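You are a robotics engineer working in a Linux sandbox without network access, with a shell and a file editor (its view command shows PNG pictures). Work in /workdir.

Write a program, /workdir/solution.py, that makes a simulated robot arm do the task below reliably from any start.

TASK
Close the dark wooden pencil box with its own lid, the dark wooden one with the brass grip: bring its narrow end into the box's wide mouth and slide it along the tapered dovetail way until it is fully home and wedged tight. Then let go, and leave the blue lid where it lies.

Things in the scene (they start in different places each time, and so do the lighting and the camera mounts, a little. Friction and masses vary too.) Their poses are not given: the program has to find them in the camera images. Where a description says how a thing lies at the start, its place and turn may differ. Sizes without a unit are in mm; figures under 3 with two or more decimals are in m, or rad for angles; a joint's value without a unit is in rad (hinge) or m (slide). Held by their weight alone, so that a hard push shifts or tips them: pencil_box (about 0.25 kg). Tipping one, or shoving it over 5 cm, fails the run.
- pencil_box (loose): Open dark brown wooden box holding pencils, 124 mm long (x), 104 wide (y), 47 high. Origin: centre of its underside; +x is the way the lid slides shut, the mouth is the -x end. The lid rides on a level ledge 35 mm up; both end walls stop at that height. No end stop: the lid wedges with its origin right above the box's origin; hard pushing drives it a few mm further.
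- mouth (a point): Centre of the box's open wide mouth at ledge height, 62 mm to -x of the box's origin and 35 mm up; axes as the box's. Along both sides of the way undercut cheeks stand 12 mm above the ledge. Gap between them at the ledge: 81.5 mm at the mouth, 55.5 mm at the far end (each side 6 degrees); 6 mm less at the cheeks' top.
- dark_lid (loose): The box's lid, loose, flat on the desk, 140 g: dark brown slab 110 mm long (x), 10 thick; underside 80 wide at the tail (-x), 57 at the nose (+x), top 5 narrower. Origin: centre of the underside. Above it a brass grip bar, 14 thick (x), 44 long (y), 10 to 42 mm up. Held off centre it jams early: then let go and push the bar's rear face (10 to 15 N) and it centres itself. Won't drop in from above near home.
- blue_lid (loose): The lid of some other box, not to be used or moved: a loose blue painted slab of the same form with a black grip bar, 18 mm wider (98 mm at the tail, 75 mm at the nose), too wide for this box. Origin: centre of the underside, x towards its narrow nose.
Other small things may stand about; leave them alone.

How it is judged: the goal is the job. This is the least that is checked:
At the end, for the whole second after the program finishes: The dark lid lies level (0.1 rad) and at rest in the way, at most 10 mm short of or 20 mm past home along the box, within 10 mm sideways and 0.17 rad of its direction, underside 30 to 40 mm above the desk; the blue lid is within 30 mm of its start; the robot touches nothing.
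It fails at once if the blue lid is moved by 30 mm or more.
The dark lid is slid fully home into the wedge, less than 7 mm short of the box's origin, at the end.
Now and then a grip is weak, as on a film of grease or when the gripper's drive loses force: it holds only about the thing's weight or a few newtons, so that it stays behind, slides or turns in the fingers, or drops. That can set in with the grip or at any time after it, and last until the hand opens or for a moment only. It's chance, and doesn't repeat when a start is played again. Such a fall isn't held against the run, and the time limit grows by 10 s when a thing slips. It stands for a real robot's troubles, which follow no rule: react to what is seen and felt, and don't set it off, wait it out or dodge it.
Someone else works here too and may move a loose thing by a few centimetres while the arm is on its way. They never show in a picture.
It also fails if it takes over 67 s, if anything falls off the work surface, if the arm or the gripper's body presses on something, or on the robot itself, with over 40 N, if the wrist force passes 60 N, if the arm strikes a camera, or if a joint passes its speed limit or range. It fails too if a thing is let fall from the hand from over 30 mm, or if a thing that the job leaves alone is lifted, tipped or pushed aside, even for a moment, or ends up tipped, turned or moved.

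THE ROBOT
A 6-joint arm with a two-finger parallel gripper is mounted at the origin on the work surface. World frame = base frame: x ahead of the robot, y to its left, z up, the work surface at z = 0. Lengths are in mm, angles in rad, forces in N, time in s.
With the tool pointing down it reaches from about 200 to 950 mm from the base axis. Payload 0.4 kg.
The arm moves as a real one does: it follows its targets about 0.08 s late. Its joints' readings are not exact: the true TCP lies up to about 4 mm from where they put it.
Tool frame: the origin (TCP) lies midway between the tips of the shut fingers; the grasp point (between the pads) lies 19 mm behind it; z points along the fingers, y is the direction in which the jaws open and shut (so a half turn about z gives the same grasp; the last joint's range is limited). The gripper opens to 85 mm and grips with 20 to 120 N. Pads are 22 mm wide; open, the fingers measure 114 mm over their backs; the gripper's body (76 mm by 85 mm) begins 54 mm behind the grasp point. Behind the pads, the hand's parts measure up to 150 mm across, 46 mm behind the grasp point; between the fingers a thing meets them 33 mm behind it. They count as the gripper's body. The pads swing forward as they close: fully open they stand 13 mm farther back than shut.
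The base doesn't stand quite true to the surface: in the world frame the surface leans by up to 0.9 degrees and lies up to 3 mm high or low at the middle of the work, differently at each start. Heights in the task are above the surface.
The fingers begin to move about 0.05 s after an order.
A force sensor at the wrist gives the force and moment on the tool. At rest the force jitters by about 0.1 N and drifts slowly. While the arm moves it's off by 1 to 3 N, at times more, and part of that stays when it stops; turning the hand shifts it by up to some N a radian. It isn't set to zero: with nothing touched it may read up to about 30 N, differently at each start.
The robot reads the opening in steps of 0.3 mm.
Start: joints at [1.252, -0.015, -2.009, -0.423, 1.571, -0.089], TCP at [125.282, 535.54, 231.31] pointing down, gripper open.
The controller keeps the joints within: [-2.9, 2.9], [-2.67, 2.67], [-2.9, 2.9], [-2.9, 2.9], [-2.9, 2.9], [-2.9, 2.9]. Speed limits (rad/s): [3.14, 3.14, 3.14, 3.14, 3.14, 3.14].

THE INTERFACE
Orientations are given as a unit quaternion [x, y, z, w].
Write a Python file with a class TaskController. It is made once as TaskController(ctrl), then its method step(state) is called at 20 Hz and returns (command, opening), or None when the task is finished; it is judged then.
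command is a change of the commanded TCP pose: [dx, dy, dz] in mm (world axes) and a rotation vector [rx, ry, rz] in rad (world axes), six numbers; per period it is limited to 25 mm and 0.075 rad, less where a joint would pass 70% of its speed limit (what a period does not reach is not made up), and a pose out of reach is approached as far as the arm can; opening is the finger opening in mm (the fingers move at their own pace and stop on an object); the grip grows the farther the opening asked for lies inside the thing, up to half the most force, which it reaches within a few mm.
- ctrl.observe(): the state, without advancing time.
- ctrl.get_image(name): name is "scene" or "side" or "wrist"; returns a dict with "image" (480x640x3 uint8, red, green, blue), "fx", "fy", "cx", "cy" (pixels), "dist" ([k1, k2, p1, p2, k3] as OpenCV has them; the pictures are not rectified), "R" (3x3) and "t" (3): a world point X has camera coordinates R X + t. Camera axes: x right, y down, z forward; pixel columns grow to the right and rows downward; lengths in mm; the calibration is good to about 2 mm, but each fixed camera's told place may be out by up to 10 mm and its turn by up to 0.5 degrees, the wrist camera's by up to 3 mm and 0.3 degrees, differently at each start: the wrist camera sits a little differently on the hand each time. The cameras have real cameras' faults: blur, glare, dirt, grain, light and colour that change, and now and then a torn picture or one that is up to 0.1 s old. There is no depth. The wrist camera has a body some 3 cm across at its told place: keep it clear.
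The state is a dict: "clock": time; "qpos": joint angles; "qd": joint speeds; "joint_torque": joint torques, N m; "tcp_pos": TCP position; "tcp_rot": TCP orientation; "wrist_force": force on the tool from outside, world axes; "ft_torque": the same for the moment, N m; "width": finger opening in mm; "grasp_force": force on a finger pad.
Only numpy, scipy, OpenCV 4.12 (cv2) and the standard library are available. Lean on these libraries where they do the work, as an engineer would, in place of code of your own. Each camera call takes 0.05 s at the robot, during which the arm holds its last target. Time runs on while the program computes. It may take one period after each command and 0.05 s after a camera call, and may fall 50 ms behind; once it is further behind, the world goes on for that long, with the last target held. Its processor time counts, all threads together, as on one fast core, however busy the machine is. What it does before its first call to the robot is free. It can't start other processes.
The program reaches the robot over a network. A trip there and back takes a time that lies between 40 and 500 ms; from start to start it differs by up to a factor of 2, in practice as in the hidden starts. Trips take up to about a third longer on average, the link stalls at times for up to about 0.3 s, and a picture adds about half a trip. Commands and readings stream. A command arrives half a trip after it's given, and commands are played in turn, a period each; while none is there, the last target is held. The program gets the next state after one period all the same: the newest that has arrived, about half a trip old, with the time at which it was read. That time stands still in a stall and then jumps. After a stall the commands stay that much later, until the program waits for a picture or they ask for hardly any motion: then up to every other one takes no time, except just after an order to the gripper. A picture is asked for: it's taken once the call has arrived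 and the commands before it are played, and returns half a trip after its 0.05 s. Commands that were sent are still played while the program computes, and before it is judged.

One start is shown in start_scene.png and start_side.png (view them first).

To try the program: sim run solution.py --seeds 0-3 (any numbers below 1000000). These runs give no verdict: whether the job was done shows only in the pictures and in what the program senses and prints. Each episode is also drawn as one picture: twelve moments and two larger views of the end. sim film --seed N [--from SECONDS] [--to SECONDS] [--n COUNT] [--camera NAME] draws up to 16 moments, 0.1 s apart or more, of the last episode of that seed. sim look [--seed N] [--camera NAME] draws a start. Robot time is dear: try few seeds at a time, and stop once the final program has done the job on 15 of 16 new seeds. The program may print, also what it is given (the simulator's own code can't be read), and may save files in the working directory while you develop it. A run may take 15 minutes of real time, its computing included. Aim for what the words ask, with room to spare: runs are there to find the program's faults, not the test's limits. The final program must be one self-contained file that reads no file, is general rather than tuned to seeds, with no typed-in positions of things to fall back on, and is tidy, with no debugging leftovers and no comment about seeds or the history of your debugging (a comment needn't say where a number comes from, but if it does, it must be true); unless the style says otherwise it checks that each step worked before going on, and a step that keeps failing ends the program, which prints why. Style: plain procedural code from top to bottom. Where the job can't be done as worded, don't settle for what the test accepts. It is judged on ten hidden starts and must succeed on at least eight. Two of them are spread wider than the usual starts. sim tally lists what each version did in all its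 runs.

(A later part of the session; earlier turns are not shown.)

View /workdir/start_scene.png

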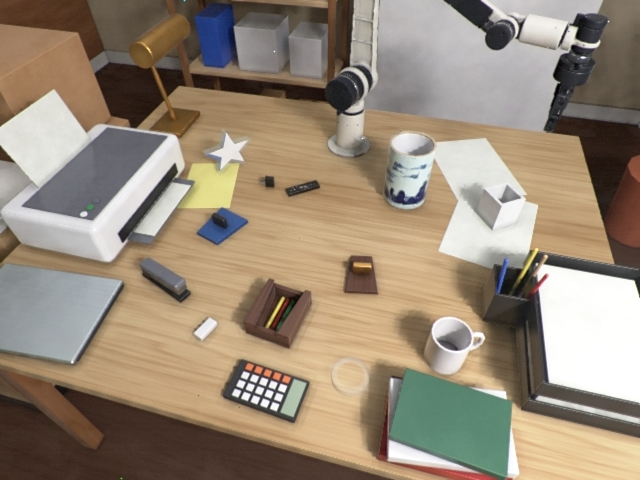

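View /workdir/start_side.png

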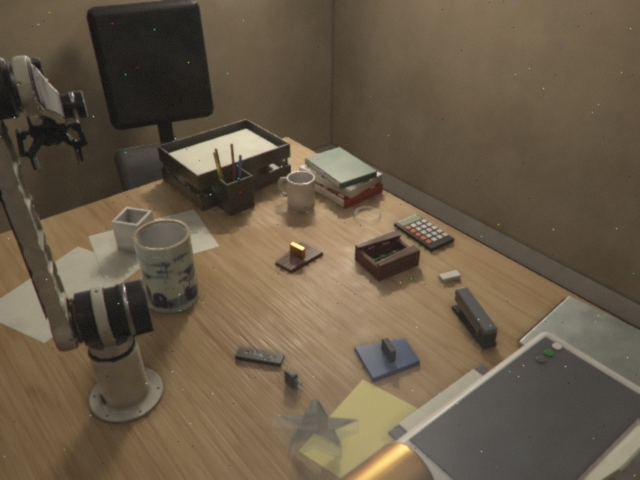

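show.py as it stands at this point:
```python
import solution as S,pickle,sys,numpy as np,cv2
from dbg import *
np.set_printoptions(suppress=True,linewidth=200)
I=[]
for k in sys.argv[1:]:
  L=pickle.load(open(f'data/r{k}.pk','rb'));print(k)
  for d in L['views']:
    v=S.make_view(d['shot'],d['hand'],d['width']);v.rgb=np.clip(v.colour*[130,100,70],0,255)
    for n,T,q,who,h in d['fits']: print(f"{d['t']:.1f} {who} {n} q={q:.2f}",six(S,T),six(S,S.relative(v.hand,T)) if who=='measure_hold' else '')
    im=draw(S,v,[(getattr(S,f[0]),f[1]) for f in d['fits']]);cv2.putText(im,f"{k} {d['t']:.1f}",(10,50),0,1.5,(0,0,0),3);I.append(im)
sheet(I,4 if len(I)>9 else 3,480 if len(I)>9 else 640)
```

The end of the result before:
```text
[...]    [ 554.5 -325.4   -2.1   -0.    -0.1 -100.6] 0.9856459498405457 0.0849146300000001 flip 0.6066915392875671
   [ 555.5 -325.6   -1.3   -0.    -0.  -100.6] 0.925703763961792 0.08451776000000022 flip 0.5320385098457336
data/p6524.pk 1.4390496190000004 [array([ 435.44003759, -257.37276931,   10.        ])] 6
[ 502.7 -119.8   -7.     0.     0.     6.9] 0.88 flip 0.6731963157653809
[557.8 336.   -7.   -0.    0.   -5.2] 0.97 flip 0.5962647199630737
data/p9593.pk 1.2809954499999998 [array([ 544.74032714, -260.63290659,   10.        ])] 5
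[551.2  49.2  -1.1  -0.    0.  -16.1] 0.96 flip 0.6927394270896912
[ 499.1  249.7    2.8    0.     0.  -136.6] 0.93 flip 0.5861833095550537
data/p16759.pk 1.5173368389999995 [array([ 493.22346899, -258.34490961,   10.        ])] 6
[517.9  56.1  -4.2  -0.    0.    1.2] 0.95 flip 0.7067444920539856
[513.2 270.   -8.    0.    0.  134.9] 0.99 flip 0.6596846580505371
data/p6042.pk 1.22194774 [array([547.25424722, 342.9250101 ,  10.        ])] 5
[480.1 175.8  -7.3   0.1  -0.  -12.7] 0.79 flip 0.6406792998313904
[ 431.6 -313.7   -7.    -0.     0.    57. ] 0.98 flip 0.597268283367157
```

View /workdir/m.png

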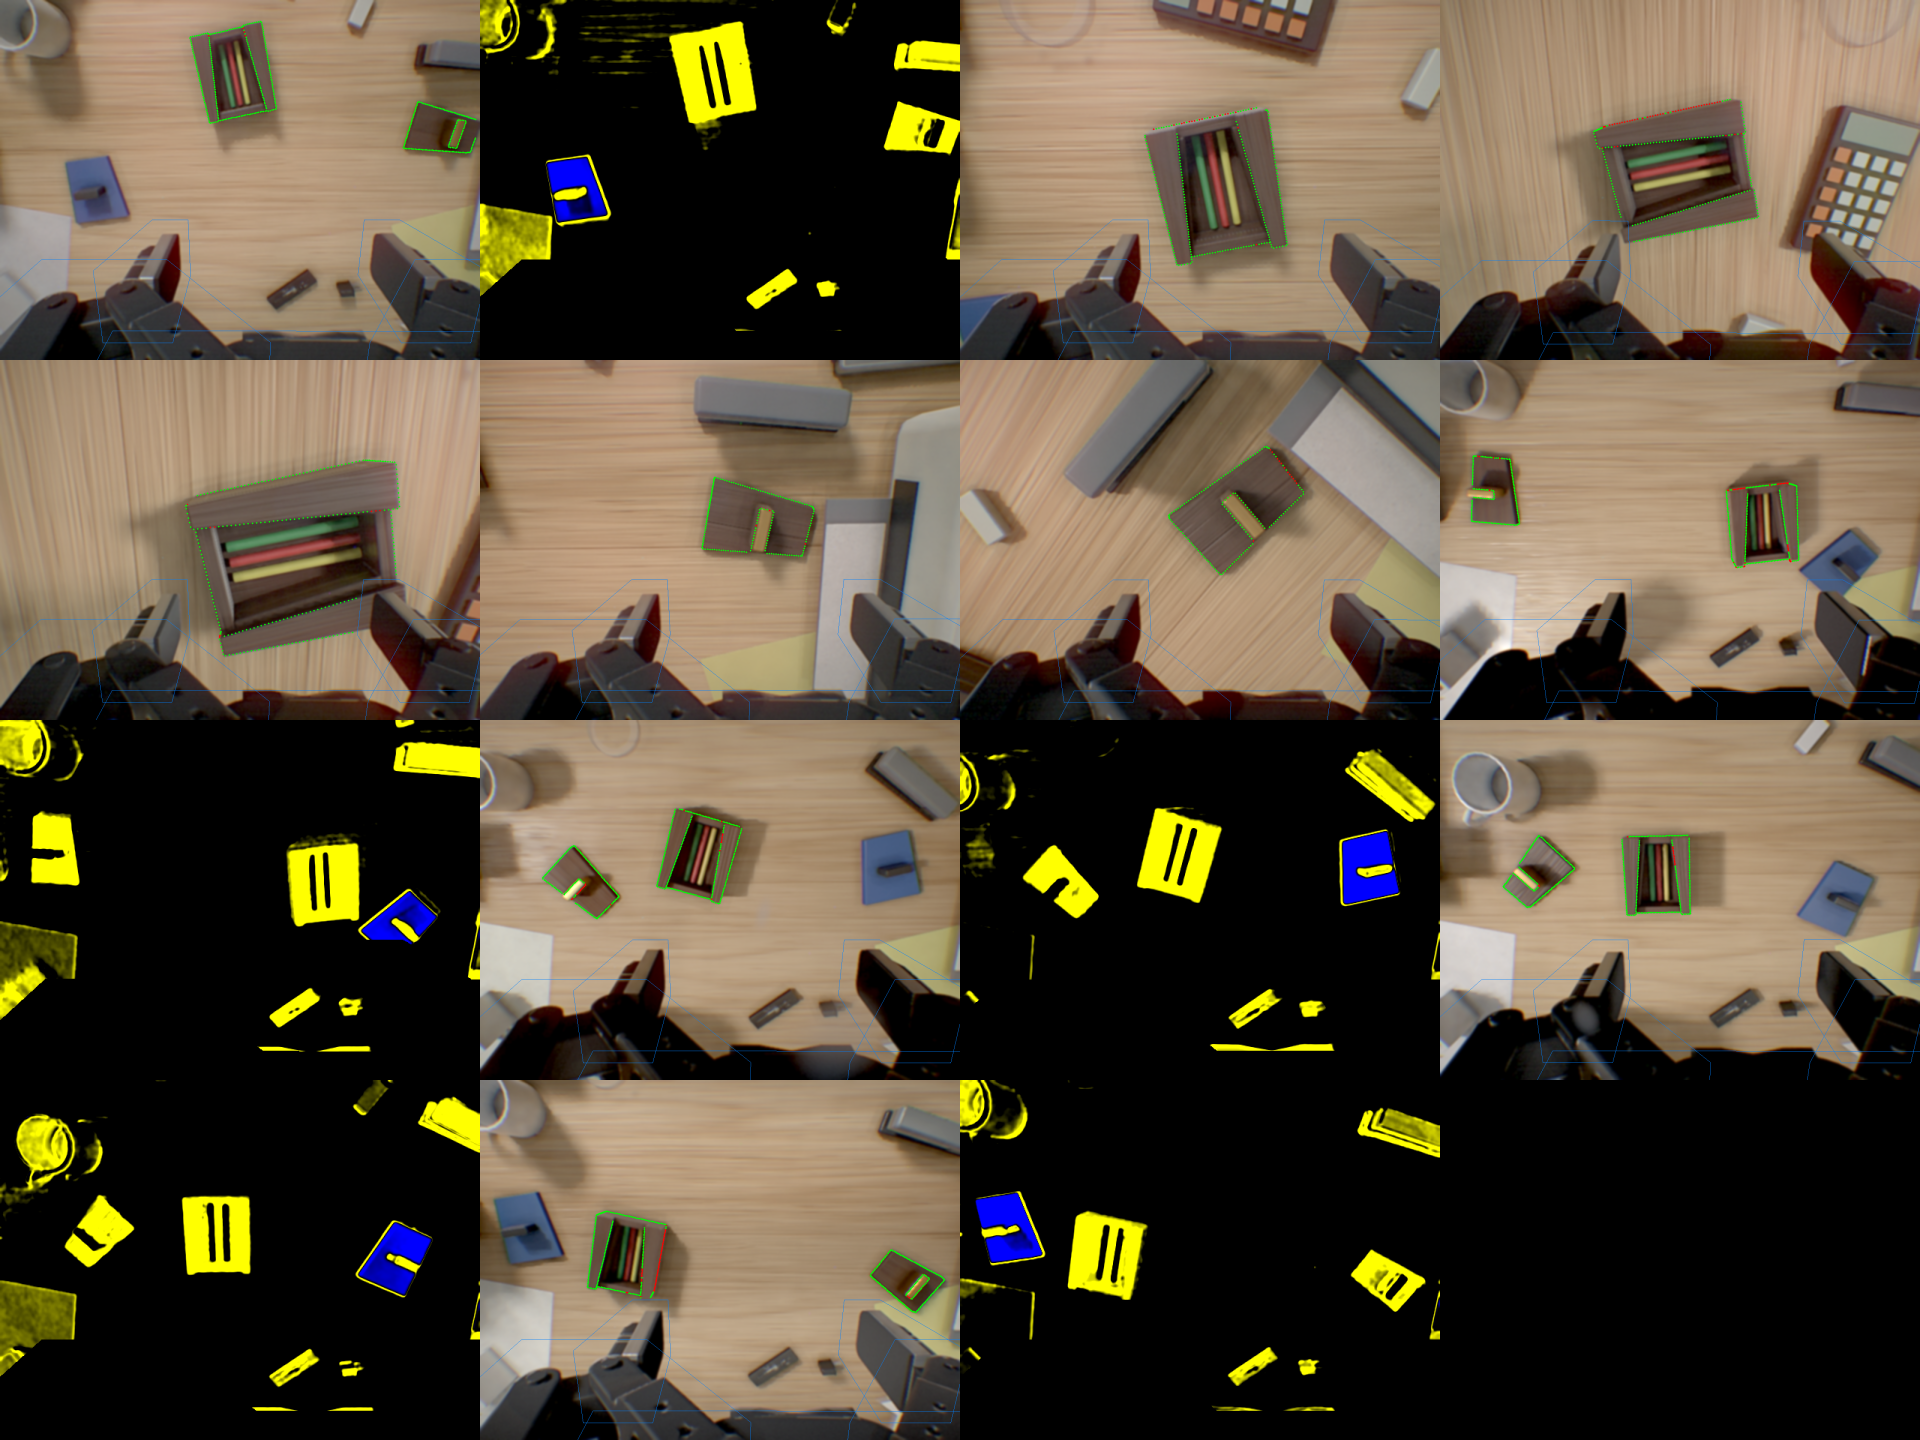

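```bash
cd /workdir; (cat solution.py hook.py; echo ATTEMPTS=1) > dev.py; sim run dev.py --seeds 1; python3 show.py 2282
```

View /workdir/m.png

```text
seed 1: ran (27.8 s, 3.02 s of it while the program computed)
  peaks (forces smoothed over 0.04 s; joint_speed as a share of its limit): {'wrist_N': 9.15, 'joint_speed': 0.43}
  printed:
    the box is not where it was
    giving up: the lid is not home after 1 attempts
    log 2282
seed 1 drawn, picture: /workdir/pics/film_7_1.png
1 run
2282
3.3 survey BOX q=0.98 [645.3  23.4   0.9   0.   -0.   11.4] 
3.3 survey LID q=1.00 [ 554.8 -329.8   -8.1   -0.    -0.  -100. ] 
7.3 <genexpr> BOX q=0.99 [644.9  22.5  -0.7   0.    0.   11.5] 
7.3 <genexpr> BOX q=0.62 [ 645.2   22.5   -1.1   -0.    -0.  -168.5] 
10.3 inspect_lid LID q=0.93 [ 555.1 -325.3   -1.2   -0.    -0.  -100.6] 
12.0 grip_lid LID q=0.89 [ 555.2 -325.3   -0.3   -0.    -0.1 -100.6] 
15.1 measure_hold LID q=0.98 [ 555.4 -324.1   60.    -0.2    0.1 -100.5] [  0.1   0.3 -16.4  -0.2  -0.  -90. ]
18.1 measure_hold LID q=0.98 [519.5  -3.6  58.6   0.   -0.   11.5] [ -0.2   0.7 -17.5  -0.1  -0.  -90. ]
18.1 bring_lid BOX q=0.29 [668.2  71.9  -0.7   0.    0.    0.7] 
18.9 measure_hold LID q=0.97 [519.   -3.3  58.6   0.2   0.1  11.5] [  0.    0.7 -17.6  -0.1  -0.  -89.9]
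18.9 bring_lid BOX q=0.44 [637.3  66.8  -0.7   0.    0.    6.8] 
19.8 measure_hold LID q=0.99 [519.2  -2.3  59.3   0.1   0.   11.5] [ -0.    0.7 -17.5   0.   -0.  -90. ]
19.8 bring_lid BOX q=0.33 [671.1  69.7  -0.7   0.    0.   -1.9] 
20.6 measure_hold LID q=0.98 [520.1  -2.5  60.   -0.   -0.   11.6] [  0.1   0.7 -17.6   0.   -0.  -90. ]
20.6 bring_lid BOX q=0.44 [666.9  68.8  -0.6   0.    0.    1.6] 
26.2 <genexpr> BOX q=0.99 [645.   22.5  -0.5   0.    0.   11.5] 
26.2 <genexpr> BOX q=0.62 [ 645.3   22.6   -1.1   -0.    -0.  -168.5]
```

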